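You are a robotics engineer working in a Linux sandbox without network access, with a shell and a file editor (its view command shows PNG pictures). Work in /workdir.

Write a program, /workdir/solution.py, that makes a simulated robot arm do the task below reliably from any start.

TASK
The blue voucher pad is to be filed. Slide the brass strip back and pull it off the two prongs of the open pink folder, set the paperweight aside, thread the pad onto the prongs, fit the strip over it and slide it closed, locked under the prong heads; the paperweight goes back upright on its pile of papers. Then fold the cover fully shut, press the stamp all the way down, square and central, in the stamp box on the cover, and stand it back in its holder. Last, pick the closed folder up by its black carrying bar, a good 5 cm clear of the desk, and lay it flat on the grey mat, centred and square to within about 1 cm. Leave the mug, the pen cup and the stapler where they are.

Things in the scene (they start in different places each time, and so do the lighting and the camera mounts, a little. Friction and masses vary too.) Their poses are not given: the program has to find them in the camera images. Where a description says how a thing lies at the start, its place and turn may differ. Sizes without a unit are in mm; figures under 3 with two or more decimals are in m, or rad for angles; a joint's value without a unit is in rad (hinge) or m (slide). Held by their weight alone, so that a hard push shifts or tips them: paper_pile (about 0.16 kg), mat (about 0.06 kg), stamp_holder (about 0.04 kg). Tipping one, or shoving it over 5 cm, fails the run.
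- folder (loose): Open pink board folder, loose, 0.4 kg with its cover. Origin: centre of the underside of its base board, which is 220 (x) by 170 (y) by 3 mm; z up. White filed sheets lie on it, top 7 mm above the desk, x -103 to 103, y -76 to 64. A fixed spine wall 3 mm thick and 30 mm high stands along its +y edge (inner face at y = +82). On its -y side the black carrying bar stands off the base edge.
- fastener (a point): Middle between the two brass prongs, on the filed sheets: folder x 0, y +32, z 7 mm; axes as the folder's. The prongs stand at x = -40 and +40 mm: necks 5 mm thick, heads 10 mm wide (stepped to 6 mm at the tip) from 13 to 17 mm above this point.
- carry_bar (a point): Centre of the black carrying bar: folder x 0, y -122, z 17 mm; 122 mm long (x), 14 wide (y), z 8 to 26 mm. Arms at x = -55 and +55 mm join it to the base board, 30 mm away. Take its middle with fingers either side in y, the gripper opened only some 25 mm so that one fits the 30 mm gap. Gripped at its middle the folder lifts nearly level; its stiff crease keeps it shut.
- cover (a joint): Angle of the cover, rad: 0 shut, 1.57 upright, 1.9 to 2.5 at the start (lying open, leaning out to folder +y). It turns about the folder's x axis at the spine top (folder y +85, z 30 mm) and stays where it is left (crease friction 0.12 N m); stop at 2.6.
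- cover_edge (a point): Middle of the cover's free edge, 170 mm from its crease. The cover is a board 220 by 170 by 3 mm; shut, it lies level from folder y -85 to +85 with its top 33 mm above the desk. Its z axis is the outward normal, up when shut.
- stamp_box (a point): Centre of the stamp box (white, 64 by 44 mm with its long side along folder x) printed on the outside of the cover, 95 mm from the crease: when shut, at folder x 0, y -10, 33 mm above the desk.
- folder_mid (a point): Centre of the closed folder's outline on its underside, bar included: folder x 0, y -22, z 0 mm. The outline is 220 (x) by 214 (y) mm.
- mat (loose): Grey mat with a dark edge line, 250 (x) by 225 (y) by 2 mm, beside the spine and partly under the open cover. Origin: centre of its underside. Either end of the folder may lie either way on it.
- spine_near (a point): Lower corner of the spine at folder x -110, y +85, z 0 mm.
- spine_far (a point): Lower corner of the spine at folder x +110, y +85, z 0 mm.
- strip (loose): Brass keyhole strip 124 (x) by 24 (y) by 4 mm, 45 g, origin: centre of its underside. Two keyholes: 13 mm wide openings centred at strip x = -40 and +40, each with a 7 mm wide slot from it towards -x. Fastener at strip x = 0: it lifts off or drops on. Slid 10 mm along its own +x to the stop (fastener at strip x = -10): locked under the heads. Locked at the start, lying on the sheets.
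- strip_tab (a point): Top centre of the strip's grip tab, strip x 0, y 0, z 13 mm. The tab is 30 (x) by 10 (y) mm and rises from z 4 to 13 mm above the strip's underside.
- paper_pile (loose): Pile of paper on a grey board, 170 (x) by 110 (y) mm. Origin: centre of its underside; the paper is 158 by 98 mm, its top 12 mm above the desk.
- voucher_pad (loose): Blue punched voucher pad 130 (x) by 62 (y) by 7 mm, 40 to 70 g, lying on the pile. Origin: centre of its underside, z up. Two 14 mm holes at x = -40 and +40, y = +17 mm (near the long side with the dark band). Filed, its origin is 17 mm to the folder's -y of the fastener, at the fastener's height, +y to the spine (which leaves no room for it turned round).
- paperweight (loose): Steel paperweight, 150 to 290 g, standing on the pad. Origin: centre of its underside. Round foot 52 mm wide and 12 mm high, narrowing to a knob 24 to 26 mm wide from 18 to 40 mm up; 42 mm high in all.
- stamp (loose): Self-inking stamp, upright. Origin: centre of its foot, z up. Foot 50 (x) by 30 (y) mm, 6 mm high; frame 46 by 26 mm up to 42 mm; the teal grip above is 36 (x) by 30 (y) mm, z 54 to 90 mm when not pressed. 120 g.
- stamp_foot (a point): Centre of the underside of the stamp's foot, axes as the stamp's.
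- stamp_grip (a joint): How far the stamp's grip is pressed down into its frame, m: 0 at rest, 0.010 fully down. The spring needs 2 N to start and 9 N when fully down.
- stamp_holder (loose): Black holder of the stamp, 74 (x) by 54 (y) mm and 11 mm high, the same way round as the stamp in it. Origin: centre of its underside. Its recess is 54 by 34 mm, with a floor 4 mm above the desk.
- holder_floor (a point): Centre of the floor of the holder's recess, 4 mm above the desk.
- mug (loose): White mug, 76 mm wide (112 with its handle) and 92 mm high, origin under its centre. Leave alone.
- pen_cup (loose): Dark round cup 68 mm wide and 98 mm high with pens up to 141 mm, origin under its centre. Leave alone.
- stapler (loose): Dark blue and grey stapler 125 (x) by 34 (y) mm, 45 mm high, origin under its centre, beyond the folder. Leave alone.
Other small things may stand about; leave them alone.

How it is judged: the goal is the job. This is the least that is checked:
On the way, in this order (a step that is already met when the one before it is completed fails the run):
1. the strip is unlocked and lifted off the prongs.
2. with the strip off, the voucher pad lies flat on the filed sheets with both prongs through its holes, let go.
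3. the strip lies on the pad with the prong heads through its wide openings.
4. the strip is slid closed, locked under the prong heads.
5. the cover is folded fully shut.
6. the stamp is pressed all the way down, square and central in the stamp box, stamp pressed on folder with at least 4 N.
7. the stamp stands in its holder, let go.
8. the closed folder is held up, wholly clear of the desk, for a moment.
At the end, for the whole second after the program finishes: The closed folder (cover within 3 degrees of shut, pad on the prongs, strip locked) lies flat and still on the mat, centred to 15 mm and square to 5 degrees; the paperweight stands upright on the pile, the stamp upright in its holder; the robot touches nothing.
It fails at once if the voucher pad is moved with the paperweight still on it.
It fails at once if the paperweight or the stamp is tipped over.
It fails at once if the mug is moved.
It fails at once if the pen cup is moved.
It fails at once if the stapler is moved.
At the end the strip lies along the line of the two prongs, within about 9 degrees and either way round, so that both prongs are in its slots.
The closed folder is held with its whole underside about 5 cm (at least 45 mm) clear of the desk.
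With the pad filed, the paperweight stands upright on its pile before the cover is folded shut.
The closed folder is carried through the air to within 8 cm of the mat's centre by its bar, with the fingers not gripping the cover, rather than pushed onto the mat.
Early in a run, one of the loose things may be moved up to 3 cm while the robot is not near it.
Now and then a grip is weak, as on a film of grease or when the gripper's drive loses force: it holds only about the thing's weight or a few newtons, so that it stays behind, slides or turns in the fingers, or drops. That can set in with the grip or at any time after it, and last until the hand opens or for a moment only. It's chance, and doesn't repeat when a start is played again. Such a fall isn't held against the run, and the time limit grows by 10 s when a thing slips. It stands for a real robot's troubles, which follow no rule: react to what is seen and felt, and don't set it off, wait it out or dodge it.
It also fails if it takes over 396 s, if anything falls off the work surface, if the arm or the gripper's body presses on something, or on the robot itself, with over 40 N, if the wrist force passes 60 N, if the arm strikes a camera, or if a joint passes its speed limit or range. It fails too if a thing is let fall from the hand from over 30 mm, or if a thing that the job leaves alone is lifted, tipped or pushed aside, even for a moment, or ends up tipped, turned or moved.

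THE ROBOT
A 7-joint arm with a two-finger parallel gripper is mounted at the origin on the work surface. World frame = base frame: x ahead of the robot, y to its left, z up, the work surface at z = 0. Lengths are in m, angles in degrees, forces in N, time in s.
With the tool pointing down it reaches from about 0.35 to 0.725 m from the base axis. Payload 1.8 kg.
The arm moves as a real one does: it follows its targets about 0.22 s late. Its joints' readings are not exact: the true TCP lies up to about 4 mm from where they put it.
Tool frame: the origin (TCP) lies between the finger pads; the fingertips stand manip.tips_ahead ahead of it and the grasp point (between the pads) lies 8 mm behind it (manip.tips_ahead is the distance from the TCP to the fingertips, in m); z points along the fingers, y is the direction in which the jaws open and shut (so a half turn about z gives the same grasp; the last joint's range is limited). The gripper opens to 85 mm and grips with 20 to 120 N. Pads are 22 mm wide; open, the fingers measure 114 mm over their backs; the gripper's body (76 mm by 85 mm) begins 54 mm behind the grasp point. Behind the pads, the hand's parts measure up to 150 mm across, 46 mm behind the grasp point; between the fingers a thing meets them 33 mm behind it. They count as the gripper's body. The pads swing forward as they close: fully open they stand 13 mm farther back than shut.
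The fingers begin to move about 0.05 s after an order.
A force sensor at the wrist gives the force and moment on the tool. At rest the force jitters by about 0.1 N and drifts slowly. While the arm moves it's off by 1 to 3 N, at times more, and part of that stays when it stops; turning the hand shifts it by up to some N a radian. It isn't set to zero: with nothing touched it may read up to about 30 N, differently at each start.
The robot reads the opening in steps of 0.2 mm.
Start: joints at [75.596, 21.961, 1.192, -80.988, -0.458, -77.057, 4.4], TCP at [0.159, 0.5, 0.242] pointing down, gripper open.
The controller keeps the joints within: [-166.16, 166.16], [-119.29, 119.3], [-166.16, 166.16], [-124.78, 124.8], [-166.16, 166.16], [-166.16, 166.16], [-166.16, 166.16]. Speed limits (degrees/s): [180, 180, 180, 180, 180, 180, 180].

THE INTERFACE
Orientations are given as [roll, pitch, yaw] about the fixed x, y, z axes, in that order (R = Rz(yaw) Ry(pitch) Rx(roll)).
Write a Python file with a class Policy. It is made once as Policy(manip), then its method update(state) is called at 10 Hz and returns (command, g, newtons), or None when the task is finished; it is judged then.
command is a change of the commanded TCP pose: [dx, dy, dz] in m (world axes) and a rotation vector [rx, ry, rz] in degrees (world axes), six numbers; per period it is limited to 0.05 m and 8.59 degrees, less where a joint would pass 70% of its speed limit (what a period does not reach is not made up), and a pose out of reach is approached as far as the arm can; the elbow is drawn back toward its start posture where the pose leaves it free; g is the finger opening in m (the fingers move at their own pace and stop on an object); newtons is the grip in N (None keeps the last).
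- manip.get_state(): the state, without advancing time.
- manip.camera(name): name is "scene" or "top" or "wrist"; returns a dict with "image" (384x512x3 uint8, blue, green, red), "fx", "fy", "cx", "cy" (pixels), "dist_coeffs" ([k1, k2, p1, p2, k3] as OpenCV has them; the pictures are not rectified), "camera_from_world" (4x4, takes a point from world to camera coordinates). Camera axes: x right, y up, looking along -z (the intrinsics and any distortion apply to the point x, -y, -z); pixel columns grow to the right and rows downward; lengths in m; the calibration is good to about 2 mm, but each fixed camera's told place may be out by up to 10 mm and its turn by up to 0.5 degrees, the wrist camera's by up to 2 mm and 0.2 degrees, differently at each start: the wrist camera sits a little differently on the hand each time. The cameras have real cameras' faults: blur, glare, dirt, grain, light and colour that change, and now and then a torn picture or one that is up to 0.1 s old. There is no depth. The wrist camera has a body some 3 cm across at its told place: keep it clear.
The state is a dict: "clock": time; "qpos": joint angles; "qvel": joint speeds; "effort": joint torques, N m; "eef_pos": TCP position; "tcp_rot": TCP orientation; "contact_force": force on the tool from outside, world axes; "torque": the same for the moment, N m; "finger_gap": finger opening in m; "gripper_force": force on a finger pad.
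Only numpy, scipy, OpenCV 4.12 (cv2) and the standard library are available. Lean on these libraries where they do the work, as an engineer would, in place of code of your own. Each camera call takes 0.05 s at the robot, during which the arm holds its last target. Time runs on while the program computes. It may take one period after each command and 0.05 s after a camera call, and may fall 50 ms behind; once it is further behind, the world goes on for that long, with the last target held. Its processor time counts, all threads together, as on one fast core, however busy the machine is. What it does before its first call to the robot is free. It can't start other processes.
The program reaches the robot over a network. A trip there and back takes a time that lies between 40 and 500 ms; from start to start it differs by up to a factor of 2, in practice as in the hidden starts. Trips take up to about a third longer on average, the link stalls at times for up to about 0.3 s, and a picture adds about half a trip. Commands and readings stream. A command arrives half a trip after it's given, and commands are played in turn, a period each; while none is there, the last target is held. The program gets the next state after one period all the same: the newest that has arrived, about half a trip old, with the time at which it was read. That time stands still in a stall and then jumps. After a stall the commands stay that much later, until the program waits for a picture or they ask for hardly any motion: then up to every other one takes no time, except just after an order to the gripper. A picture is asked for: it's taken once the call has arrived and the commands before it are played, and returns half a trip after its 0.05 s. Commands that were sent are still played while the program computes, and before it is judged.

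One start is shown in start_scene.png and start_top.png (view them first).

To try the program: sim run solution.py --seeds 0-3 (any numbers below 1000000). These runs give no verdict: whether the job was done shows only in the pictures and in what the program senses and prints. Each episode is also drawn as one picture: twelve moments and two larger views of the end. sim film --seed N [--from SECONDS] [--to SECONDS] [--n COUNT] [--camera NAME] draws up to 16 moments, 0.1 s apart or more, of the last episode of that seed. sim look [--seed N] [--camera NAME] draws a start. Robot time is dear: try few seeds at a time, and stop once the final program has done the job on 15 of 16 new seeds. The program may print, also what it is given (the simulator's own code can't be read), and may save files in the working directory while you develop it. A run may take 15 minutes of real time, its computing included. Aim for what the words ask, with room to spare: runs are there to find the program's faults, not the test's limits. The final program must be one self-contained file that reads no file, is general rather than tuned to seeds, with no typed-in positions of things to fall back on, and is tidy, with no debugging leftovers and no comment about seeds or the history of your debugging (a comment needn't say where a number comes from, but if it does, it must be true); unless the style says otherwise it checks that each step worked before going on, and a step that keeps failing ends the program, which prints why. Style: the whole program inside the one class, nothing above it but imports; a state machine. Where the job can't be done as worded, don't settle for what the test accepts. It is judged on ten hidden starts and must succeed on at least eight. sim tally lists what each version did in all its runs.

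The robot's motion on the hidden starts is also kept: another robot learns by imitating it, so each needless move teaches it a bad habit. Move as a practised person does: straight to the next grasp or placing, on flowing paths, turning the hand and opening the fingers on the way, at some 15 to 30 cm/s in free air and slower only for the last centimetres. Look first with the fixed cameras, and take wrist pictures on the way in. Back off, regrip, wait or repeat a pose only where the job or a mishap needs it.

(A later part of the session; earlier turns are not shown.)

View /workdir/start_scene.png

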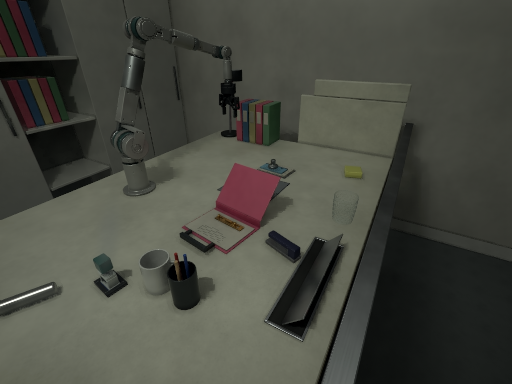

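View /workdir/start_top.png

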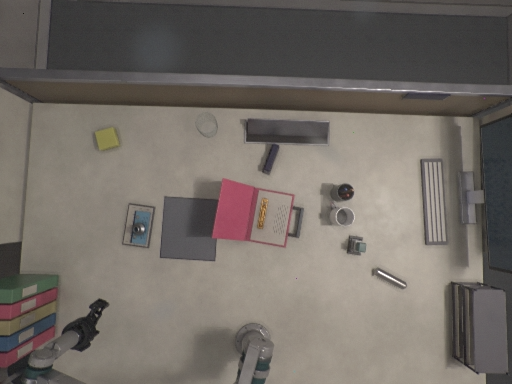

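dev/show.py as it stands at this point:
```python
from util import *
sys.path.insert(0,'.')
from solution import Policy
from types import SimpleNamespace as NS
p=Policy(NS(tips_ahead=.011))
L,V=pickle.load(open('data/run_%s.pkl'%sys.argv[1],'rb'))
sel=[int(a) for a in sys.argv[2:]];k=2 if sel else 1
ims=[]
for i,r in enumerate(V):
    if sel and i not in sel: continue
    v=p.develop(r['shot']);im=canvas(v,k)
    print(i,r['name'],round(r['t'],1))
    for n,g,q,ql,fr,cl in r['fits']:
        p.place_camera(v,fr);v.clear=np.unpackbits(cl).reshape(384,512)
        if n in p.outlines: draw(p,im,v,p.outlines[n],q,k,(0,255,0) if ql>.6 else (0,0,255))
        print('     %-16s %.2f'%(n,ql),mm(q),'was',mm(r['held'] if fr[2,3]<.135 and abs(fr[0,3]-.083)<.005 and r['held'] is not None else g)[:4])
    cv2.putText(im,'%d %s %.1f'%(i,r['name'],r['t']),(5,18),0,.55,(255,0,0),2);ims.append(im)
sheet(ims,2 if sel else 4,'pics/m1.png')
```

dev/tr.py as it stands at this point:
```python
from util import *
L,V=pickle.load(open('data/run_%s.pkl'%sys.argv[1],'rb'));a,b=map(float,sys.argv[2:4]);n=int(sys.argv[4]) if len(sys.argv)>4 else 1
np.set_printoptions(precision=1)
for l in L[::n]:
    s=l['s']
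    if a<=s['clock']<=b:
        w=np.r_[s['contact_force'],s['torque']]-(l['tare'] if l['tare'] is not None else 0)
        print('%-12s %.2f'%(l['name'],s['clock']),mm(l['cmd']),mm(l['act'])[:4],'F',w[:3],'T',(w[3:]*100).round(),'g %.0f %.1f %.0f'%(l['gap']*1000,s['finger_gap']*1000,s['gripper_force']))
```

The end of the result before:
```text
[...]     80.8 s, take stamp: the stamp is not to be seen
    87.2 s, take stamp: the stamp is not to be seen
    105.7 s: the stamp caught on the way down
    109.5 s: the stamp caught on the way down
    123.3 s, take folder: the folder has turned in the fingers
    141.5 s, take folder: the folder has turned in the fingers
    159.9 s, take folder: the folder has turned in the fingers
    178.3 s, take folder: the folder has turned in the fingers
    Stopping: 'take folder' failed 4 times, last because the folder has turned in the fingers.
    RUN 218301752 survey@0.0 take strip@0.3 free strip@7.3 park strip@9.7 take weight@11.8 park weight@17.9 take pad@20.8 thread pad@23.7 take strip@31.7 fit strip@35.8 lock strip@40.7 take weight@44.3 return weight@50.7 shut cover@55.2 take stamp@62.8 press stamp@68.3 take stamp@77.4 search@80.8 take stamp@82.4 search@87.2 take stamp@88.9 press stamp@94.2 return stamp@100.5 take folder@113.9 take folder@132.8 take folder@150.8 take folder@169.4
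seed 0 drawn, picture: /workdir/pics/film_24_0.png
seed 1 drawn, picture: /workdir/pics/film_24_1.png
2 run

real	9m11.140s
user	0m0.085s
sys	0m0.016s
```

```bash
cd /workdir; python3 dev/show.py 218302348; cp pics/m1.png pics/m2.png;  python3 dev/show.py 218301752
```

View /workdir/pics/m2.png

View /workdir/pics/film_24_1.png

```text
0 survey 0.0
     fingers          1.00 [-0.66 -1.03  0.45  0.    0.    0.  ] was [0. 0. 0. 0.]
1 survey 0.2
     open folder      1.00 [495.71  77.22   0.    -9.1    0.     0.  ] was [494.47  75.53   0.    -7.5 ]
     pad              0.91 [538.03 461.97  12.    -7.61   0.     0.  ] was [538.82 463.46  12.    -7.5 ]
     pile             0.84 [535.37 468.04   0.    -6.01   0.     0.  ] was [535.03 470.97   0.    -7.61]
2 take strip 3.8
     open folder      0.96 [485.86  75.74  -0.22  -8.67   0.     0.  ] was [487.71  77.22   0.    -9.1 ]
     strip            1.00 [501.05 104.72   6.78  -8.02   0.     0.  ] was [500.68 105.38   6.78  -8.67]
3 free strip 8.1
     strip            1.00 [ -2.14   0.03 -17.15   0.01   0.09   0.06] was [ -3.11   0.   -17.12   0.  ]
     strip            1.00 [ -2.13   0.03 -17.15   0.01   0.09   0.06] was [ -3.11   0.   -17.12   0.  ]
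     open folder      1.00 [486.21  75.52  -0.18  -8.66   0.     0.  ] was [485.86  75.74  -0.22  -8.67]
4 take weight 13.5
     pad              0.24 [529.42 453.35  12.46 -19.79   0.     0.  ] was [530.03 453.97  12.   -19.07]
5 take weight 14.2
     pad              0.22 [528.63 453.16  13.1  -20.12   0.     0.  ] was [530.03 453.97  12.   -19.07]
6 take weight 14.8
     pad              0.22 [529.17 453.3   12.96 -19.9    0.     0.  ] was [530.03 453.97  12.   -19.07]
7 search 17.1
     weight           0.60 [516.43 473.22  10.     0.     0.     0.  ] was [518.03 473.97  10.     0.  ]
8 take weight 19.0
     weight           0.62 [511.5 476.4  10.    0.    0.    0. ] was [510.43 475.22  10.     0.  ]
     weight           0.63 [516.16 477.06  19.     0.     0.     0.  ] was [517.5 474.4  19.    0. ]
9 search 30.4
     pad              0.98 [522.47 454.36   8.34  14.45   0.     0.  ] was [521.72 455.78  10.    15.  ]
10 take pad 32.3
     pad              0.95 [523.28 453.85   9.99  14.54   0.38  -0.35] was [522.47 454.36   8.34  14.45]
11 thread pad 37.9
     pad              0.84 [-3.77 -0.11 -8.17  0.04 -0.35  0.31] was [-4.26  0.   -8.83  0.  ]
     pad              0.84 [-3.77 -0.11 -8.17  0.04 -0.35  0.31] was [-4.26  0.   -8.83  0.  ]
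     open folder      0.00 [506.24  51.98  -0.26  -2.76   0.     0.  ] was [506.21  51.52  -0.18  -2.93]
12 thread pad 38.7
     pad              0.80 [-3.71 -0.14 -8.12  0.07 -0.38  0.31] was [-3.77 -0.11 -8.17  0.04]
     pad              0.80 [-3.71 -0.14 -8.12  0.07 -0.38  0.31] was [-3.77 -0.11 -8.17  0.04]
     open folder      0.00 [450.13 102.98  -0.13  -8.91   0.     0.  ] was [450.21 103.52  -0.18  -8.66]
13 thread pad 39.3
     pad              0.83 [-3.81 -0.14 -8.18  0.09 -0.49  0.31] was [-3.71 -0.14 -8.12  0.07]
     pad              0.83 [-3.81 -0.14 -8.18  0.09 -0.49  0.31] was [-3.71 -0.14 -8.12  0.07]
     open folder      0.00 [498.    36.21   0.42  -3.73   0.     0.  ] was [498.21  39.52  -0.18  -2.93]
14 search 45.6
     pad              0.98 [487.02  90.74  -2.78  -8.22   0.     0.  ] was [488.39  89.01  10.    -7.5 ]
15 take pad 47.6
     pad              0.95 [487.99  90.62  -2.02  -8.22   0.86  -0.31] was [487.02  90.74  -2.78  -8.22]
16 take strip 49.1
     open folder      0.29 [440.84  41.02   7.4  -11.87   0.     0.  ] was [438.21  39.52  -0.18 -12.95]
17 take strip 49.8
     open folder      0.34 [444.87  57.77  -0.31  -8.52   0.     0.  ] was [442.21  59.52  -0.18  -8.66]
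18 take strip 50.4
     open folder      0.29 [440.81  41.53   6.94 -11.87   0.     0.  ] was [438.21  39.52  -0.18 -12.95]
19 search 52.8
     strip            0.49 [ 495.96 -117.6     6.79  -98.87    0.      0.  ] was [ 495.86 -123.72   10.    -97.5 ]
20 search 54.2
     strip            0.42 [ 493.03 -140.3    10.57  -98.21    0.      0.  ] was [ 492.27 -140.21   10.    -97.5 ]
21 search 55.6
     strip            0.42 [ 492.97 -140.83   10.19  -98.23    0.      0.  ] was [ 492.38 -140.29   10.    -97.5 ]
22 search 57.0
     strip            0.41 [ 495.44 -124.25   10.03   81.46    0.      0.  ] was [ 495.7  -124.26   10.     82.5 ]
23 search 57.4
0 survey 0.0
     fingers          1.00 [-0.52  1.12 -0.05  0.    0.    0.  ] was [0. 0. 0. 0.]
1 survey 0.3
     open folder      0.99 [545.05 -30.54   0.    16.11   0.     0.  ] was [546.45 -29.85   0.    15.  ]
     pad              0.87 [454.4  382.14  12.    13.9    0.     0.  ] was [451.92 380.26  12.    15.  ]
     pile             0.78 [455.68 387.76   0.     9.72   0.     0.  ] was [457.4  391.14   0.     8.17]
2 take strip 4.6
     open folder      0.97 [551.47 -43.28  -0.34  16.21   0.     0.  ] was [553.05 -42.54   0.    16.11]
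     strip            1.00 [552.16 -10.13   6.66  16.21   0.     0.  ] was [552.54 -10.55   6.66  16.21]
3 free strip 9.1
     strip            1.00 [ -2.66   0.04 -17.45   0.01   0.18   0.14] was [ -3.2    0.   -17.42   0.  ]
     strip            1.00 [ -2.66   0.04 -17.44   0.01   0.18   0.14] was [ -3.2    0.   -17.42   0.  ]
     open folder      1.00 [551.99 -41.22  -0.14  16.     0.     0.  ] was [551.47 -43.28  -0.34  16.21]
4 take weight 15.1
     pad              0.87 [457.53 365.77  10.6   13.95   0.     0.  ] was [458.4  366.14  12.    13.9 ]
     pile             0.87 [461.97 375.02  -0.39   9.71   0.     0.  ] was [462.81 375.39  -1.4    9.76]
     weight           0.63 [479.23 367.05  17.6   13.95   0.     0.  ] was [479.53 367.77  17.6   13.95]
5 thread pad 27.1
     pad              0.89 [-4.1  -0.05 -8.15 -0.05 -0.28 -0.03] was [-5.72  0.   -7.9   0.  ]
     pad              0.89 [-4.1  -0.05 -8.16 -0.05 -0.29 -0.03] was [-5.72  0.   -7.9   0.  ]
     open folder      1.00 [552.12 -41.22  -0.15  15.97   0.     0.  ] was [551.99 -41.22  -0.14  16.  ]
6 take strip 33.0
     open folder      0.99 [552.02 -41.05   0.26  15.89   0.     0.  ] was [552.12 -41.22  -0.15  15.97]
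     strip            1.00 [567.82 -96.     7.76  16.04   0.     0.  ] was [567.63 -95.88   7.76  15.89]
     pad              0.86 [547.2  -24.8    3.79  15.74   0.     0.  ] was [547.91 -26.63   7.56  15.89]
7 fit strip 37.5
     strip            1.00 [ -2.68   0.   -17.21   0.     0.07   0.06] was [ -3.14   0.   -17.18   0.  ]
     strip            1.00 [ -2.68   0.   -17.21   0.     0.07   0.06] was [ -3.14   0.   -17.18   0.  ]
     open folder      1.00 [551.99 -41.27  -0.07  16.02   0.     0.  ] was [552.02 -41.05   0.26  15.89]
8 lock strip 41.9
     strip            1.00 [ -2.85   0.08 -17.21   0.02   0.07   0.06] was [ -2.68   0.   -17.21   0.  ]
     strip            1.00 [ -2.85   0.08 -17.21   0.02   0.07   0.06] was [ -2.68   0.   -17.21   0.  ]
     open folder      0.99 [552.24 -41.22  -0.08  15.98   0.     0.  ] was [551.99 -41.27  -0.07  16.02]
9 lock strip 43.3
     strip            1.00 [ -2.89   0.12 -17.21   0.03   0.08   0.06] was [ -2.85   0.08 -17.21   0.02]
     strip            1.00 [ -2.88   0.12 -17.21   0.03   0.08   0.06] was [ -2.85   0.08 -17.21   0.02]
     open folder      1.00 [552.27 -41.21  -0.06  15.98   0.     0.  ] was [552.24 -41.22  -0.08  15.98]
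10 take weight 47.7
     weight           0.67 [441.01 490.63   0.61  13.95   0.11  -0.02] was [442.07 491.33   0.61  13.95]
11 return weight 54.7
     weight           0.57 [462.32 374.5   12.61   9.71   0.14  -0.03] was [461.97 375.02  12.61   9.71]
12 shut cover 55.2
     open folder      0.99 [550.27 -27.05   0.    15.92   0.     0.  ] was [548.27 -29.21   0.    15.98]
     stamp in holder  1.00 [ 541.58 -267.92    0.    160.53    0.      0.  ] was [ 542.48 -268.5     0.    157.5 ]
     pen cup          1.00 [ 598.07 -367.04    0.      0.      0.      0.  ] was [ 598.25 -369.64    0.      0.  ]
13 take stamp 64.8
     stamp in holder  0.67 [ 544.34 -280.25   -0.06  161.03    0.      0.  ] was [ 546.84 -282.09   -0.06  160.59]
14 take stamp 65.3
     shut folder      1.00 [552.77 -45.     0.    16.64   0.     0.  ] was [552.27 -45.21   0.    15.98]
     mat              1.00 [593.82 209.93   0.    -2.02   0.     0.  ] was [595.45 209.69   0.    -2.94]
     mat              0.52 [607.01 221.48   0.    87.8    0.     0.  ] was [607.45 221.69   0.    87.06]
15 press stamp 70.5
     stamp            0.05 [ -0.21  -0.   -73.41 180.     0.26  -0.05] was [ -0.1    0.   -73.61 180.  ]
     stamp            0.05 [ -1.73   0.   -74.26 180.    -0.81  -0.05] was [ -0.1    0.   -73.61 180.  ]
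16 press stamp 71.4
     stamp            0.05 [ -0.18  -0.   -73.47 180.     0.18  -0.05] was [ -0.1    0.   -73.61 180.  ]
     stamp            0.00 [ -4.1    0.   -73.61 180.     0.    -0.05] was [ -0.1    0.   -73.61 180.  ]
17 press stamp 72.2
     stamp            0.05 [ -0.21  -0.   -73.41 180.     0.26  -0.05] was [ -0.1    0.   -73.61 180.  ]
     stamp            0.30 [  5.93   0.   -73.69 180.    -0.06  -0.05] was [ -0.1    0.   -73.61 180.  ]
18 take stamp 78.7
     stamp            0.50 [ 557.64  -50.31   32.94 -164.38    0.01    0.01] was [ 558.84  -48.99   32.94 -164.02]
19 take stamp 79.5
     stamp            0.50 [ 557.68  -50.23   32.94 -164.22    0.01    0.01] was [ 558.84  -48.99   32.94 -164.02]
20 take stamp 80.4
     stamp            0.50 [ 557.7   -50.22   32.94 -164.05    0.01    0.01] was [ 558.84  -48.99   32.94 -164.02]
21 search 81.9
     stamp            0.71 [540.7  -51.06  -0.02 -71.22   0.     0.  ] was [544.52 -49.84  10.   -75.  ]
22 take stamp 84.9
     stamp            0.45 [559.89 -53.47  32.94 106.05   0.     0.  ] was [558.7  -55.06  32.94 108.78]
23 take stamp 85.8
     stamp            0.45 [560.07 -53.46  32.94 105.87   0.     0.  ] was [558.7  -55.06  32.94 108.78]
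24 take stamp 86.6
     stamp            0.45 [559.9  -53.42  32.94 105.51   0.     0.  ] was [558.7  -55.06  32.94 108.78]
25 search 88.4
     stamp            0.62 [ 555.85  -45.51   18.35 -164.      0.      0.  ] was [ 554.22  -38.44   10.   -172.5 ]
26 take stamp 91.3
     stamp            0.52 [ 557.81  -50.21   32.94 -164.4     0.      0.  ] was [ 557.85  -49.51   32.94 -164.  ]
27 press stamp 95.4
     stamp            0.30 [  0.26   0.   -73.58 180.    -0.02  -0.02] was [  0.26   0.   -73.56 180.  ]
     stamp            0.43 [  8.64   0.   -74.13 180.    -0.85  -0.02] was [  0.26   0.   -73.56 180.  ]
     shut folder      0.90 [556.21 -58.04  -0.39  16.75   0.     0.  ] was [556.27 -57.21  -0.06  15.98]
28 return stamp 102.7
     stamp            0.00 [  8.64   0.   -74.13 180.    -0.85  -0.02] was [  8.64   0.   -74.13 180.  ]
     stamp            0.45 [  0.56   0.   -73.84 180.    -0.63  -0.02] was [  8.64   0.   -74.13 180.  ]
     holder           1.00 [ 547.99 -281.38   -0.06  160.76    0.      0.  ] was [ 548.34 -282.25   -0.06  161.03]
29 return stamp 106.6
     stamp            0.40 [  0.55   0.   -73.82 180.    -0.62  -0.02] was [  0.56   0.   -73.84 180.  ]
     stamp            0.40 [  0.55   0.   -73.82 180.    -0.62  -0.02] was [  0.56   0.   -73.84 180.  ]
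     holder           0.88 [ 550.89 -281.95   -0.06  161.26    0.      0.  ] was [ 549.99 -281.38   -0.06  160.76]
30 return stamp 110.5
     stamp            0.50 [  0.56   0.   -73.86 180.    -0.64  -0.02] was [  0.55   0.   -73.82 180.  ]
     stamp            0.48 [ -1.64  -0.04 -77.07 180.01  -0.11  -0.02] was [  0.55   0.   -73.82 180.  ]
     holder           0.73 [ 549.58 -281.35   -0.06  161.05    0.      0.  ] was [ 550.89 -281.95   -0.06  161.26]
31 take folder 115.8
     shut folder      0.77 [556.34 -58.8    1.75  16.65   0.     0.  ] was [556.21 -58.04  -0.39  16.75]
     pen cup          1.00 [ 602.02 -383.75   -0.06    0.06    0.      0.  ] was [ 602.44 -383.15   -0.06    0.06]
32 take folder 121.1
     shut folder      0.00 [556.15 -58.7   86.16  16.82   0.01   0.07] was [556.15 -58.7   86.16  16.82]
33 take folder 122.1
     shut folder      0.00 [556.37 -59.27  86.47  16.6    0.01   0.03] was [556.37 -59.27  86.47  16.6 ]
34 take folder 122.9
     shut folder      0.00 [556.63 -59.15  86.7   16.6   -0.03   0.02] was [556.63 -59.15  86.7   16.6 ]
35 take folder 134.3
     shut folder      0.77 [556.84 -59.12   1.52  16.49   0.01   0.04] was [556.43 -59.05   2.39  16.62]
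     pen cup          1.00 [ 602.23 -383.46   -0.06    0.06    0.      0.  ] was [ 602.02 -383.75   -0.06    0.06]
36 take folder 139.5
     shut folder      0.00 [556.68 -59.5   85.58  16.51   0.01   0.02] was [556.68 -59.5   85.58  16.51]
37 take folder 140.2
     shut folder      0.00 [557.13 -59.31  85.96  16.33  -0.01   0.03] was [557.13 -59.31  85.96  16.33]
38 take folder 141.0
     shut folder      0.00 [557.18 -59.26  85.96  16.32  -0.01   0.03] was [557.18 -59.26  85.96  16.32]
39 take folder 152.3
     shut folder      0.76 [557.45 -59.62   1.52  16.34  -0.     0.05] was [557.12 -59.32   2.11  16.32]
     pen cup          1.00 [ 602.3  -383.39   -0.06    0.06    0.      0.  ] was [ 602.23 -383.46   -0.06    0.06]
40 take folder 157.6
     shut folder      0.00 [557.03 -59.43  85.58  16.66  -0.02   0.03] was [557.03 -59.43  85.58  16.66]
41 take folder 158.3
     shut folder      0.00 [557.72 -59.82  85.94  16.35  -0.07   0.03] was [557.72 -59.82  85.94  16.35]
42 take folder 159.3
     shut folder      0.00 [557.66 -59.78  85.96  16.33  -0.05   0.04] was [557.66 -59.78  85.96  16.33]
43 take folder 170.8
     shut folder      0.77 [557.76 -59.89   1.45  16.11  -0.04   0.05] was [557.57 -59.91   2.49  16.34]
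     pen cup          1.00 [ 602.24 -383.46   -0.06    0.06    0.      0.  ] was [ 602.3  -383.39   -0.06    0.06]
44 take folder 176.1
     shut folder      0.00 [557.64 -60.02  85.61  15.99   0.01   0.06] was [557.64 -60.02  85.61  15.99]
45 take folder 176.9
     shut folder      0.00 [557.84 -59.92  85.95  15.96  -0.02   0.06] was [557.84 -59.92  85.95  15.96]
46 take folder 177.8
     shut folder      0.00 [557.88 -59.79  85.95  15.98  -0.02   0.05] was [557.88 -59.79  85.95  15.98]
47 take folder 188.0
```

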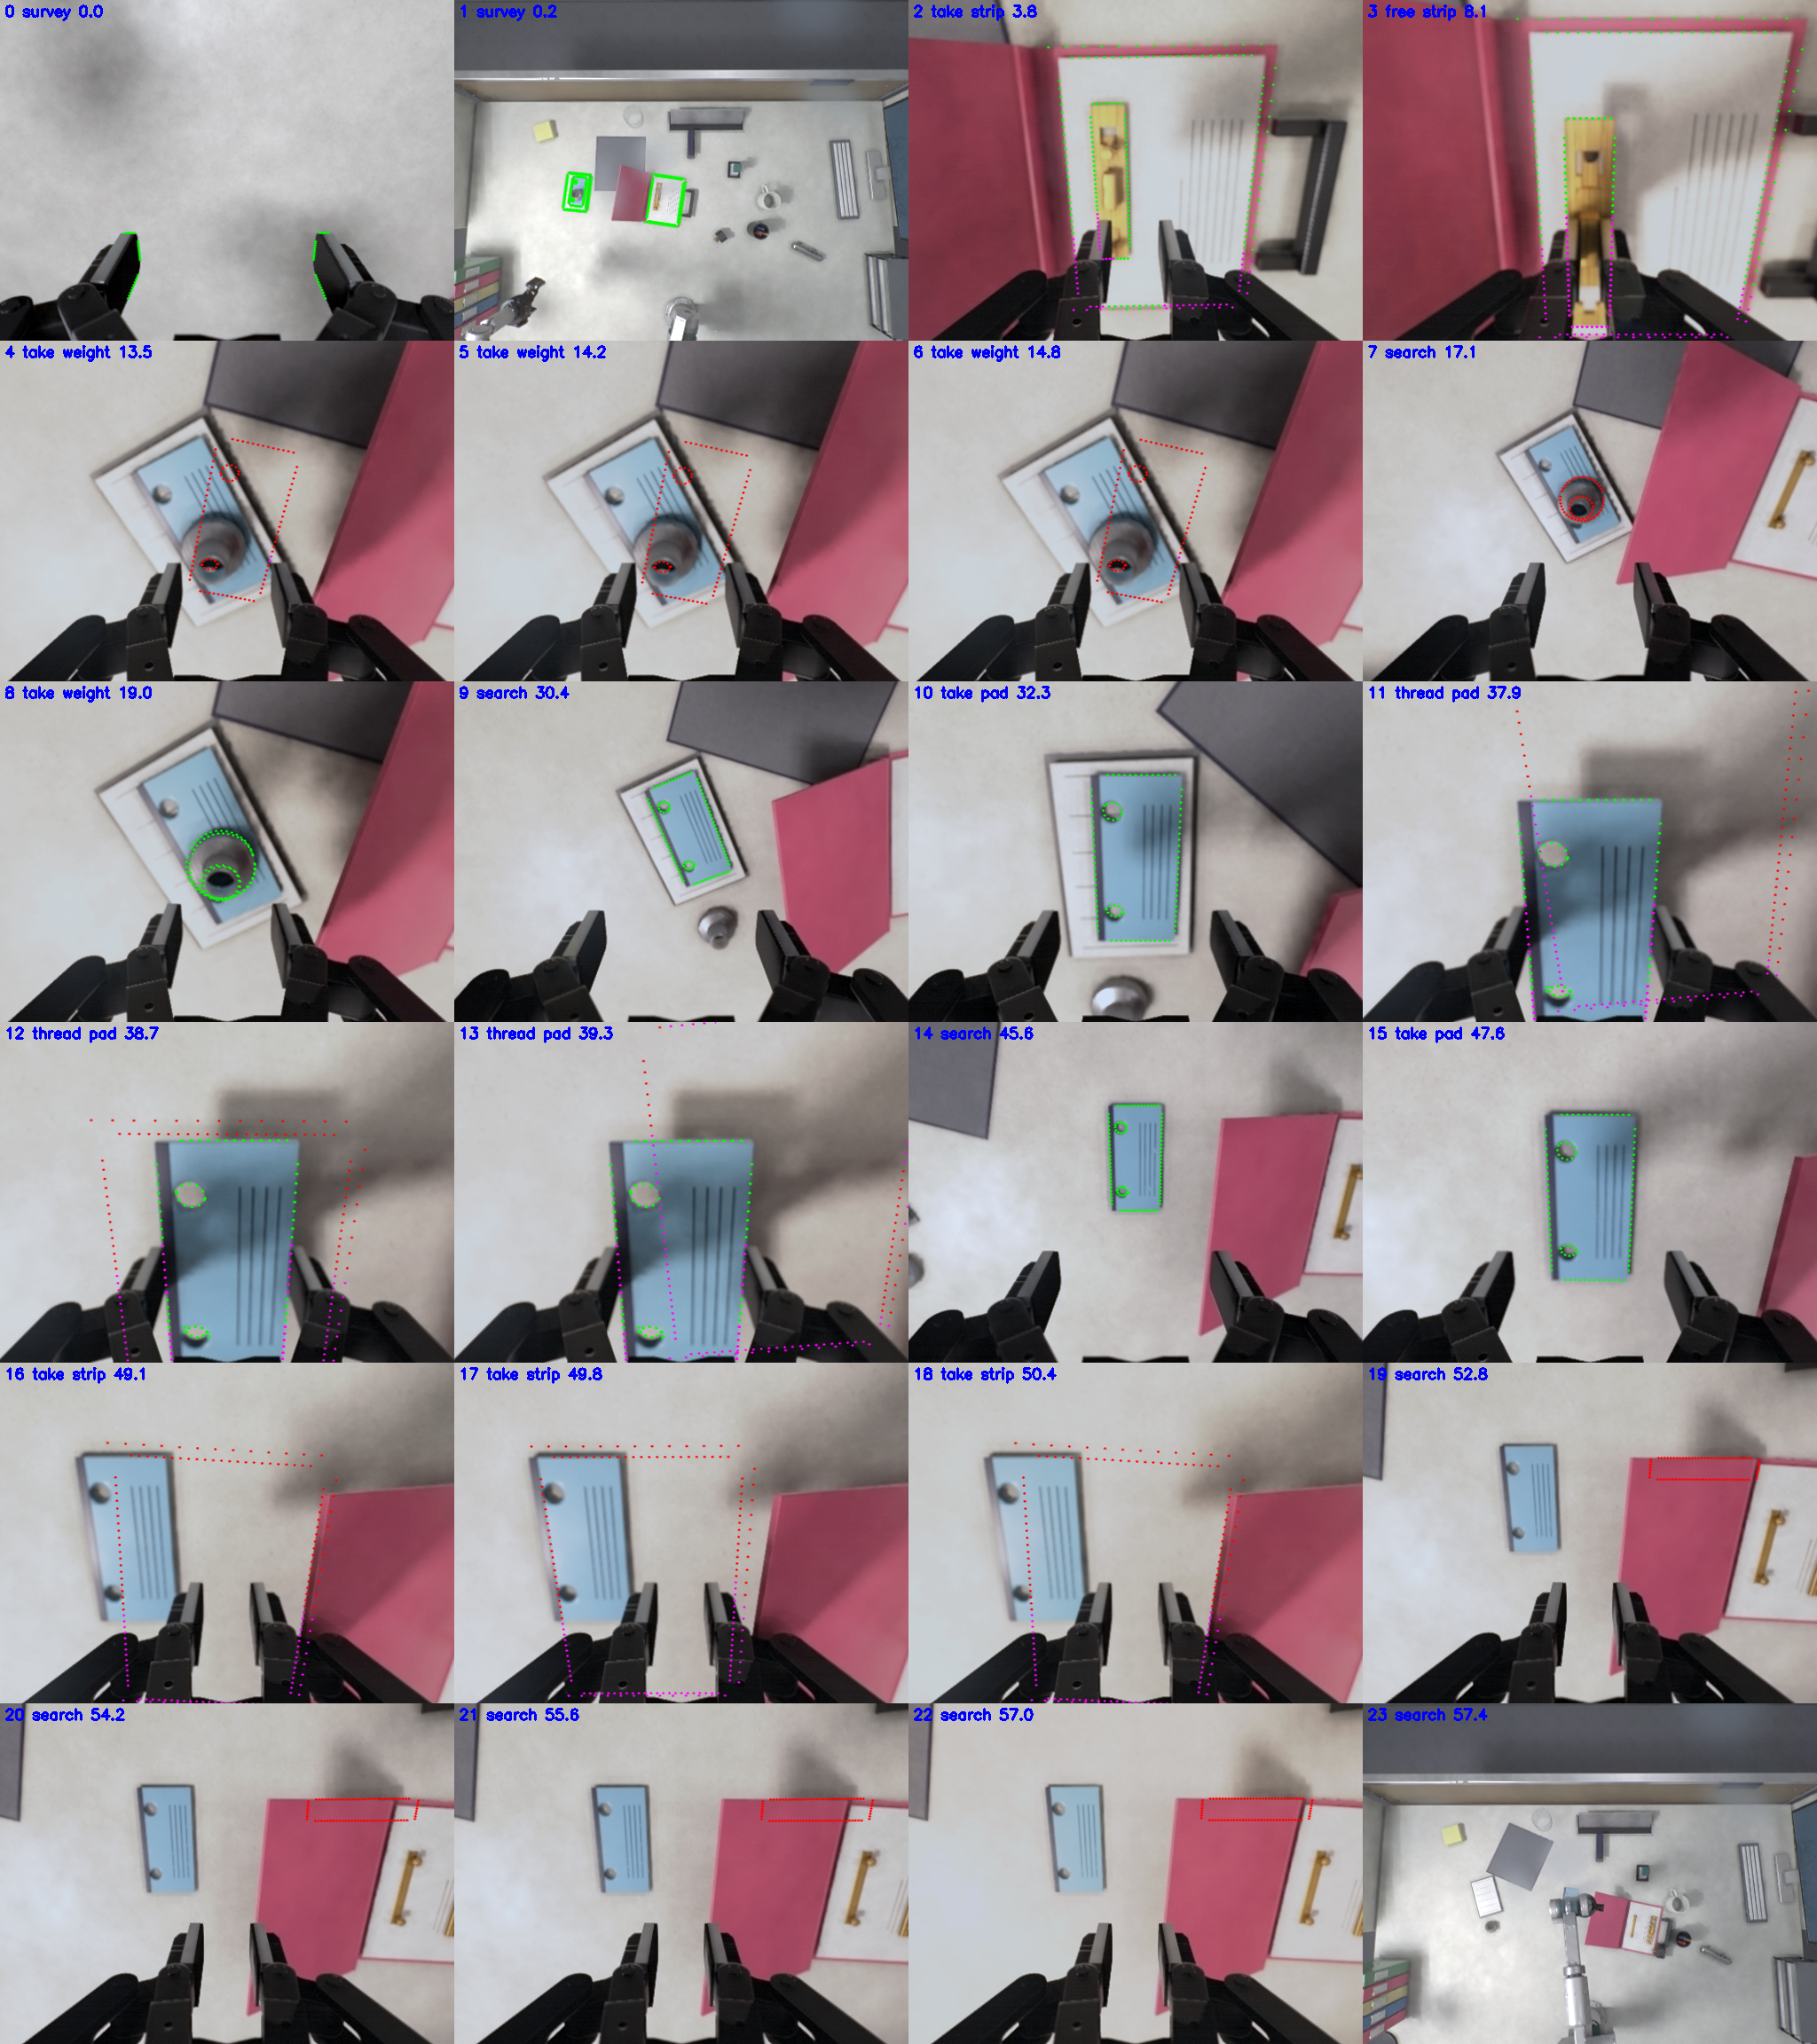

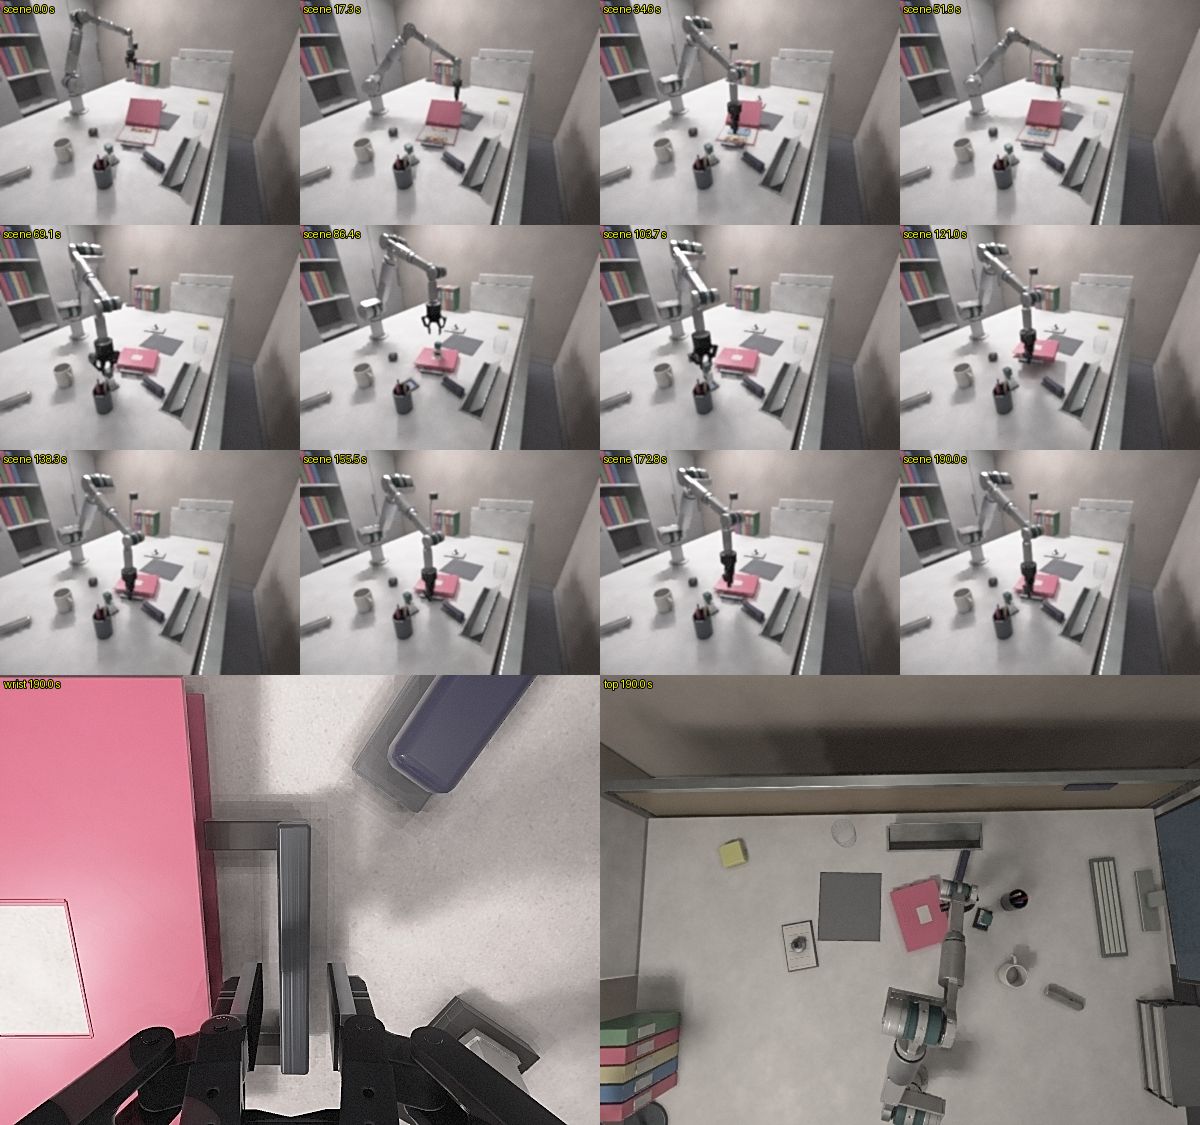

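```bash
cd /workdir; python3 dev/tr.py 218302348 4 14
```

View /workdir/pics/m1.png

```text
take strip   4.20 [501.6  87.8  92.   -9.4  -0.4  -0.5] [502.1  87.2  93.8  -9.4] F [0.2 0.2 0.3] T [ 1. -1.  1.] g 24 24.1 0
take strip   4.28 [501.9  89.9  87.4  -9.3  -0.3  -0.4] [502.4  87.1  94.3  -9.4] F [ 0.5 -0.   0.2] T [-1. -2.  1.] g 24 24.1 0
take strip   4.41 [502.3  94.   78.5  -9.1  -0.2  -0.3] [502.6  87.2  95.   -9.4] F [ 0.   0.1 -0.4] T [-1. -0.  1.] g 24 24.1 0
take strip   4.50 [502.8  98.9  67.   -8.9  -0.1  -0.2] [502.3  87.1  95.   -9.4] F [ 0.3 -0.1 -0. ] T [-1. -1.  2.] g 24 24.1 0
take strip   4.61 [503.3 102.8  56.3  -8.8  -0.1  -0.1] [501.6  87.1  94.2  -9.4] F [-0.1  0.   0.3] T [-1. -0.  2.] g 24 24.1 0
take strip   4.71 [503.5 104.8  47.8  -8.7  -0.   -0. ] [501.4  88.3  92.4  -9.4] F [ 0.1 -0.4  0.6] T [-0. -2.  1.] g 24 24.1 0
take strip   4.77 [503.5 105.4  41.2  -8.7  -0.   -0. ] [502.1  89.6  90.7  -9.3] F [-0.4 -0.8  0.8] T [-1.  0.  1.] g 24 24.1 0
take strip   4.91 [503.5 105.4  35.2  -8.7   0.    0. ] [502.7  94.9  79.1  -9.1] F [ 0.8 -0.3  0.3] T [-1. -1.  1.] g 24 24.1 0
take strip   5.00 [503.5 105.4  29.9  -8.7   0.    0. ] [502.9  98.6  69.3  -9. ] F [ 0.5 -0.4  0. ] T [-2. -1.  0.] g 24 24.1 0
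take strip   5.08 [503.5 105.4  26.1  -8.7   0.    0. ] [503.1 101.4  60.8  -8.8] F [ 0.2  0.  -0.5] T [-0. -2.  1.] g 24 24.1 0
take strip   5.17 [503.5 105.4  24.1  -8.7   0.    0. ] [503.1 103.6  53.4  -8.7] F [-0.4 -1.3 -0.3] T [-1. -1.  0.] g 24 24.1 0
take strip   5.29 [503.5 105.4  23.6  -8.7   0.    0. ] [503.1 105.7  44.4  -8.6] F [ 0.5 -0.2 -0. ] T [-1. -2.  0.] g 24 24.1 0
take strip   5.40 [503.5 105.4  23.6  -8.7   0.    0. ] [503.  106.8  37.7  -8.5] F [-0.1  0.5 -0.7] T [-0. -2. -1.] g 24 24.1 0
take strip   5.50 [503.5 105.4  23.6  -8.7   0.    0. ] [503.3 105.8  32.7  -8.6] F [-0.1 -0.4 -0.3] T [-2. -2. -0.] g 24 24.1 0
take strip   5.60 [503.5 105.4  23.6  -8.7   0.    0. ] [503.4 105.   28.9  -8.7] F [-0.2 -0.   0.1] T [-1. -2. -0.] g 24 24.1 0
take strip   5.71 [503.5 105.4  23.6  -8.7   0.    0. ] [503.6 104.4  26.6  -8.8] F [ 0.6 -0.6  0.1] T [-3. -3.  0.] g 24 24.1 0
take strip   5.81 [503.5 105.4  23.6  -8.7   0.    0. ] [503.6 104.2  25.7  -8.8] F [ 0.3  0.4 -0.1] T [-0. -2.  1.] g 0 24.1 0
take strip   5.89 [503.5 105.4  23.6  -8.7   0.    0. ] [503.6 104.3  25.2  -8.8] F [ 0.3 -0.2  0.2] T [-1. -2. -0.] g 0 24.1 0
take strip   6.00 [503.5 105.4  23.6  -8.7   0.    0. ] [503.4 104.6  24.5  -8.8] F [0.7 0.2 0.3] T [-1. -2. -0.] g 0 24.1 0
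take strip   6.10 [503.5 105.4  23.6  -8.7   0.    0. ] [503.2 104.7  24.   -8.7] F [0.3 0.6 0. ] T [-1. -2.  1.] g 0 18.1 0
take strip   6.17 [503.5 105.4  23.6  -8.7   0.    0. ] [503.3 104.7  24.   -8.7] F [-0.   0.1  1. ] T [-0. -2.  0.] g 0 8.5 42
free strip   6.30 [503.4 105.4  23.6  -8.7   0.    0. ] [503.5 104.8  23.9  -8.7] F [ 0.4 -0.3  2.6] T [-4. -3. -0.] g 0 8.5 42
free strip   6.39 [502.2 105.6  23.7  -8.7   0.    0. ] [503.5 104.8  23.9  -8.7] F [ 0.7 -0.4  1.6] T [-4. -5.  0.] g 0 8.5 42
free strip   6.50 [499.8 106.   23.8  -8.7   0.    0. ] [503.5 104.8  23.9  -8.7] F [0.6 0.  0.5] T [-5. -4.  1.] g 0 8.5 42
free strip   6.61 [497.4 106.4  23.9  -8.7   0.    0. ] [503.3 104.8  24.   -8.8] F [ 0.4  0.2 -0.5] T [-1. -2.  0.] g 0 8.5 42
free strip   6.69 [495.  106.7  24.   -8.7   0.    0. ] [503.2 104.9  24.2  -8.8] F [ 0.5  0.2 -0.3] T [ 0. -2.  1.] g 0 8.5 42
free strip   6.80 [493.9 106.9  24.1  -8.7   0.    0. ] [502.6 105.   24.5  -8.7] F [-0.1  0.1 -0.3] T [-1. -1.  1.] g 0 8.5 42
free strip   6.91 [493.8 106.9  24.2  -8.7   0.    0. ] [501.3 105.3  24.8  -8.7] F [-0.1  0.4 -0. ] T [-1. -3.  1.] g 0 8.5 42
free strip   7.00 [493.8 106.9  25.3  -8.7   0.    0. ] [499.6 105.5  25.   -8.7] F [ 0.   0.3 -0.5] T [-1. -1.  1.] g 0 8.5 42
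free strip   7.10 [493.8 106.9  28.1  -8.7   0.    0. ] [497.6 105.4  25.2  -8.8] F [ 0.1  0.4 -0.1] T [-1. -1.  2.] g 0 8.5 42
free strip   7.19 [493.8 106.9  33.3  -8.7   0.    0. ] [495.8 105.4  25.3  -8.8] F [ 0.5  0.3 -0.1] T [-1. -3.  0.] g 0 8.5 42
free strip   7.30 [493.8 106.9  39.3  -8.7   0.    0. ] [494.1 105.7  25.5  -8.8] F [ 0.4 -0.3 -0.7] T [-3. -1. -0.] g 0 8.5 42
free strip   7.40 [493.8 106.9  45.3  -8.7   0.    0. ] [493.7 106.4  25.9  -8.7] F [ 0.4 -0.3 -0.3] T [-4. -3. -0.] g 0 8.5 42
free strip   7.46 [493.8 106.9  50.3  -8.7   0.    0. ] [493.8 106.9  26.6  -8.7] F [ 0.2 -0.1 -0.6] T [-3. -2. -0.] g 0 8.5 42
free strip   7.61 [493.8 106.9  52.   -8.7   0.    0. ] [492.9 107.2  30.3  -8.6] F [ 0.4  0.2 -0.9] T [-1. -3.  0.] g 0 8.5 42
free strip   7.69 [493.8 106.9  52.1  -8.7   0.    0. ] [491.6 106.6  33.5  -8.6] F [ 0.3  0.4 -0.4] T [-0. -3.  0.] g 0 8.5 42
free strip   7.79 [493.8 106.9  52.1  -8.7   0.    0. ] [491.8 106.2  38.8  -8.7] F [ 0.3  0.5 -0.6] T [-1. -2.  1.] g 0 8.5 42
free strip   7.91 [493.8 106.9  52.1  -8.7   0.    0. ] [492.6 106.3  45.6  -8.7] F [ 0.3  0.6 -0. ] T [-1. -3.  1.] g 0 8.5 42
free strip   8.01 [493.8 106.9  52.1  -8.7   0.    0. ] [493.2 106.4  49.7  -8.7] F [-0.  -0.2 -0.2] T [-1. -2. -0.] g 0 8.5 42
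park strip   8.09 [493.7 106.5  52.7  -8.7  -0.1   0. ] [493.6 106.5  53.2  -8.7] F [0.4 0.8 0.1] T [ 3. -2. -2.] g 0 8.5 42
park strip   8.53 [493.3 104.2  52.7  -8.7  -0.1   0. ] [493.7 106.5  53.4  -8.7] F [0.1 0.4 0. ] T [ 2. -0. -2.] g 0 8.5 42
park strip   8.60 [492.1  96.8  52.7  -8.7  -0.1   0. ] [493.8 106.6  53.4  -8.7] F [0.2 0.2 0. ] T [ 1. -1. -1.] g 0 8.5 42
park strip   8.72 [490.1  84.3  52.7  -8.7  -0.1   0. ] [493.8 106.6  53.5  -8.7] F [ 0.3  0.2 -0.1] T [ 1. -0. -1.] g 0 8.5 42
park strip   8.80 [487.8  69.7  52.7  -8.7  -0.1  -0. ] [493.9 106.6  53.6  -8.7] F [ 0.3  0.2 -0.1] T [ 2. -1. -1.] g 0 8.5 42
park strip   8.92 [485.4  54.9  52.7  -8.7  -0.1  -0. ] [494.3 106.   54.   -8.7] F [-0.   0.2 -0.1] T [ 1.  0. -0.] g 0 8.5 42
park strip   9.03 [483.1  40.3  52.6  -8.7  -0.1  -0. ] [494.9 104.2  54.5  -8.6] F [-0.1  1.1  0.1] T [ 9.  2. -1.] g 0 8.5 42
park strip   9.11 [481.2  28.1  51.5  -8.7  -0.1  -0. ] [494.   96.1  54.4  -8.5] F [-0.2 -0.  -0.2] T [-0. -2. -0.] g 0 8.5 42
park strip   9.23 [480.1  21.1  48.3  -8.7  -0.1  -0.1] [490.8  81.9  53.8  -8.5] F [ 0.   0.8 -0.6] T [ 4. -0. -1.] g 0 8.5 42
park strip   9.33 [479.7  19.   43.2  -8.7  -0.1  -0.1] [488.4  67.6  53.7  -8.5] F [ 0.8  0.5 -0.6] T [ 2. -0. -2.] g 0 8.5 42
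park strip   9.40 [479.7  18.8  37.3  -8.7  -0.1  -0.1] [486.8  57.4  53.6  -8.5] F [-0.6 -0.1  0.5] T [0. 1. 0.] g 0 8.5 42
park strip   9.53 [479.7  18.8  31.5  -8.7  -0.1  -0.1] [483.9  39.3  53.   -8.7] F [ 0.3  0.4 -0.2] T [ 1. -1. -1.] g 0 8.5 42
park strip   9.62 [479.7  18.8  27.1  -8.7  -0.1  -0.1] [481.7  26.7  51.5  -8.8] F [ 1.6 -1.3  0.2] T [-10.  -3.  -1.] g 0 8.5 42
park strip   9.73 [479.7  18.8  25.   -8.7  -0.1  -0.1] [480.1  22.   49.1  -9. ] F [ 0.2  0.7 -0.4] T [ 5.  1. -0.] g 0 8.5 42
park strip   9.83 [479.7  18.8  24.5  -8.7  -0.1  -0.1] [480.7  18.5  45.5  -8.9] F [0.6 0.5 0.3] T [ 4. -3. -1.] g 0 8.5 42
park strip   9.93 [479.7  18.8  24.5  -8.7  -0.1  -0.1] [480.   18.3  40.1  -8.8] F [ 0.3  0.3 -0.1] T [ 2. -0. -1.] g 0 8.5 42
park strip   10.01 [479.7  18.8  24.5  -8.7  -0.1  -0.1] [479.9  18.7  35.2  -8.7] F [-0.3  0.6 -0.8] T [ 1. -0. -1.] g 0 8.5 42
park strip   10.12 [479.7  18.8  24.5  -8.7  -0.1  -0.1] [479.7  18.9  30.   -8.7] F [ 0.7  1.  -0.5] T [ 3. -2. -1.] g 0 8.5 42
park strip   10.22 [479.7  18.8  24.5  -8.7  -0.1  -0.1] [479.6  19.   27.5  -8.7] F [-0.1  0.  -0.4] T [ 0. -1. -2.] g 24 8.5 42
park strip   10.33 [479.7  18.8  24.5  -8.7  -0.1  -0.1] [479.6  19.   26.   -8.7] F [ 0.5  0.1 -0.2] T [ 2. -1. -2.] g 24 8.5 42
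park strip   10.41 [479.7  18.8  24.5  -8.7  -0.1  -0.1] [479.7  18.9  25.7  -8.6] F [0.  0.3 0.1] T [ 2. -1. -1.] g 24 8.5 42
take weight  10.53 [479.7  18.8  24.6  -8.7  -0.1  -0.1] [479.8  18.7  25.5  -8.6] F [0.3 0.4 0.4] T [ 2. -0. -0.] g 24 15.6 0
take weight  10.62 [479.7  18.8  26.   -8.7  -0.1  -0.1] [479.8  18.7  25.4  -8.7] F [0.2 0.3 0.7] T [ 2.  0. -1.] g 24 23.9 0
take weight  10.73 [479.7  18.8  31.2  -8.7  -0.1  -0.1] [479.8  18.7  25.3  -8.7] F [0.3 0.2 0.3] T [ 2. -0. -1.] g 24 24.1 0
take weight  10.82 [479.7  18.9  41.   -8.7  -0.1  -0.1] [479.7  18.6  25.2  -8.7] F [0.2 0.1 0.6] T [ 2. -0.  0.] g 24 24.1 0
take weight  10.90 [479.9  20.1  54.   -8.7  -0.1  -0.1] [479.7  18.6  25.1  -8.7] F [0.3 0.5 0.8] T [ 2. -1. -1.] g 24 24.1 0
take weight  10.99 [480.7  26.1  65.9  -8.6  -0.1  -0.1] [479.7  18.6  25.1  -8.7] F [0.1 0.6 0.4] T [ 1. -1. -1.] g 24 24.1 0
take weight  11.12 [482.5  40.   74.   -8.6  -0.1  -0.1] [478.5  18.6  25.6  -8.7] F [-0.3 -0.2 -0.5] T [ 2.  1. -0.] g 46 24.1 0
take weight  11.20 [485.3  61.3  78.5  -8.6  -0.1  -0.1] [476.9  18.3  28.9  -8.7] F [-0.3  0.6 -0.8] T [ 1. -1. -2.] g 46 24.1 0
take weight  11.32 [488.6  86.3  81.1  -8.5  -0.1  -0. ] [477.2  18.4  39.1  -8.8] F [-0.1 -0.4 -0.1] T [ 1. -3. -1.] g 46 24.1 0
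take weight  11.43 [492.  112.   83.5  -8.4  -0.1  -0. ] [479.2  20.5  52.9  -8.8] F [ 0.4 -0.3 -0.6] T [-1. -1. -1.] g 46 29.9 0
take weight  11.49 [495.4 137.6  85.8  -8.4  -0.1  -0. ] [480.1  23.9  59.4  -8.8] F [-0.1  0.2 -0.7] T [-1.  0. -0.] g 46 38.6 0
take weight  11.63 [498.7 163.3  88.1  -8.3  -0.1  -0. ] [483.2  41.6  71.7  -8.8] F [-0.1 -1.1  1.8] T [-4.  1. -1.] g 46 46.0 0
take weight  11.71 [502.1 189.   90.4  -8.3  -0.1  -0. ] [485.2  55.9  75.9  -8.8] F [ 0.3 -0.7  0.6] T [-3. -2. -0.] g 46 46.0 0
take weight  11.82 [505.5 214.7  92.7  -8.2  -0.1  -0. ] [489.3  82.5  82.5  -8.8] F [-0.7 -0.6  1.2] T [-1. -1. -1.] g 46 46.0 0
take weight  11.93 [508.9 240.3  95.   -8.1  -0.   -0. ] [492.8 109.3  86.2  -8.8] F [ 1.6 -0.6  0.4] T [ 2. -2. -1.] g 46 46.0 0
take weight  12.03 [512.2 266.   97.3  -8.1  -0.   -0. ] [495.9 133.8  88.8  -8.8] F [ 0.  -0.4 -0.4] T [ 2.  0. -2.] g 46 46.0 0
take weight  12.12 [515.6 291.7  99.7  -8.   -0.   -0. ] [498.6 154.4  90.8  -8.8] F [ 0.7 -0.3  0.3] T [-0. -0. -1.] g 46 46.0 0
take weight  12.23 [519.  317.4 102.   -8.   -0.   -0. ] [503.4 179.8  93.6  -8.5] F [ 0.2 -1.6  0.6] T [-34.   1.  -0.] g 46 46.0 1
take weight  12.32 [522.4 343.  104.3  -7.9  -0.   -0. ] [506.9 202.2  95.9  -8.7] F [-0.  -1.1  0.2] T [-29.   2.  -1.] g 46 46.0 1
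take weight  12.41 [525.8 368.7 106.6  -7.8  -0.   -0. ] [509.1 225.3  97.6  -8.9] F [-0.8 -0.6 -0.4] T [-33.   3.  -1.] g 46 46.0 1
take weight  12.53 [529.1 394.4 108.9  -7.8  -0.   -0. ] [513.2 255.4 100.5  -8.8] F [-0.4 -0.4  0.4] T [-30.   3.  -2.] g 46 46.0 1
take weight  12.63 [532.4 419.4 111.2  -7.7  -0.   -0. ] [516.8 283.7 103.1  -8.7] F [-0.6 -0.7  1.4] T [-24.   2.  -2.] g 46 46.0 0
take weight  12.72 [535.2 440.7 113.1  -7.7  -0.   -0. ] [519.6 308.  105.3  -8.7] F [-0.1 -1.1  1. ] T [-18.   2.  -2.] g 46 46.0 0
take weight  12.82 [537.1 454.7 114.3  -7.6  -0.   -0. ] [524.4 331.3 107.9  -8.6] F [ 0.2 -2.3  0.9] T [-41.   1.  -3.] g 46 46.0 1
take weight  12.93 [537.9 460.7 114.9  -7.6  -0.   -0. ] [529.1 355.2 110.6  -8.7] F [ 0.6 -2.8  0.7] T [-38.  -1.  -3.] g 46 46.0 1
take weight  13.03 [538.  461.9 115.   -7.6  -0.   -0. ] [532.8 381.  113.   -8.7] F [ 1.3 -2.4  1. ] T [-18.  -7.  -1.] g 46 46.0 0
take weight  13.12 [538.  462.  115.   -7.6   0.    0. ] [532.3 409.8 114.7  -8. ] F [-1.2 -2.5  1.1] T [-39.   9.  -2.] g 46 46.0 1
take weight  13.23 [538.  462.  115.   -7.6   0.    0. ] [533.6 434.1 116.6  -8.1] F [-0.1 -0.4  0.7] T [-29.   3.  -2.] g 46 46.0 1
take weight  13.33 [538.  462.  115.   -7.6   0.    0. ] [535.2 448.5 117.8  -8. ] F [ 0.3 -0.2  1.4] T [-20.  -1.  -1.] g 46 46.0 1
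take weight  13.42 [538.  462.  115.   -7.6   0.    0. ] [535.6 455.9 118.5  -7.8] F [ 0.3 -0.2  1.4] T [-17.   1.  -1.] g 46 46.0 0
take weight  13.53 [538.2 461.8 115.4  -7.7  -0.    0. ] [538.4 461.5 116.1  -7.8] F [0.4 1.  0.1] T [ 5. -1.  1.] g 46 46.0 0
take weight  13.97 [538.2 461.8 115.4  -7.7  -0.    0. ] [538.9 461.  115.9  -7.8] F [-0.4  0.2  0.4] T [-0.  1.  1.] g 46 46.0 0
```

```text
read_image /workdir/pics/m1.png failed: ret.returncode=1, ret.stderr=b'convert: the picture is 2048x4608 pixels; each side may be at most 4096\n'
```

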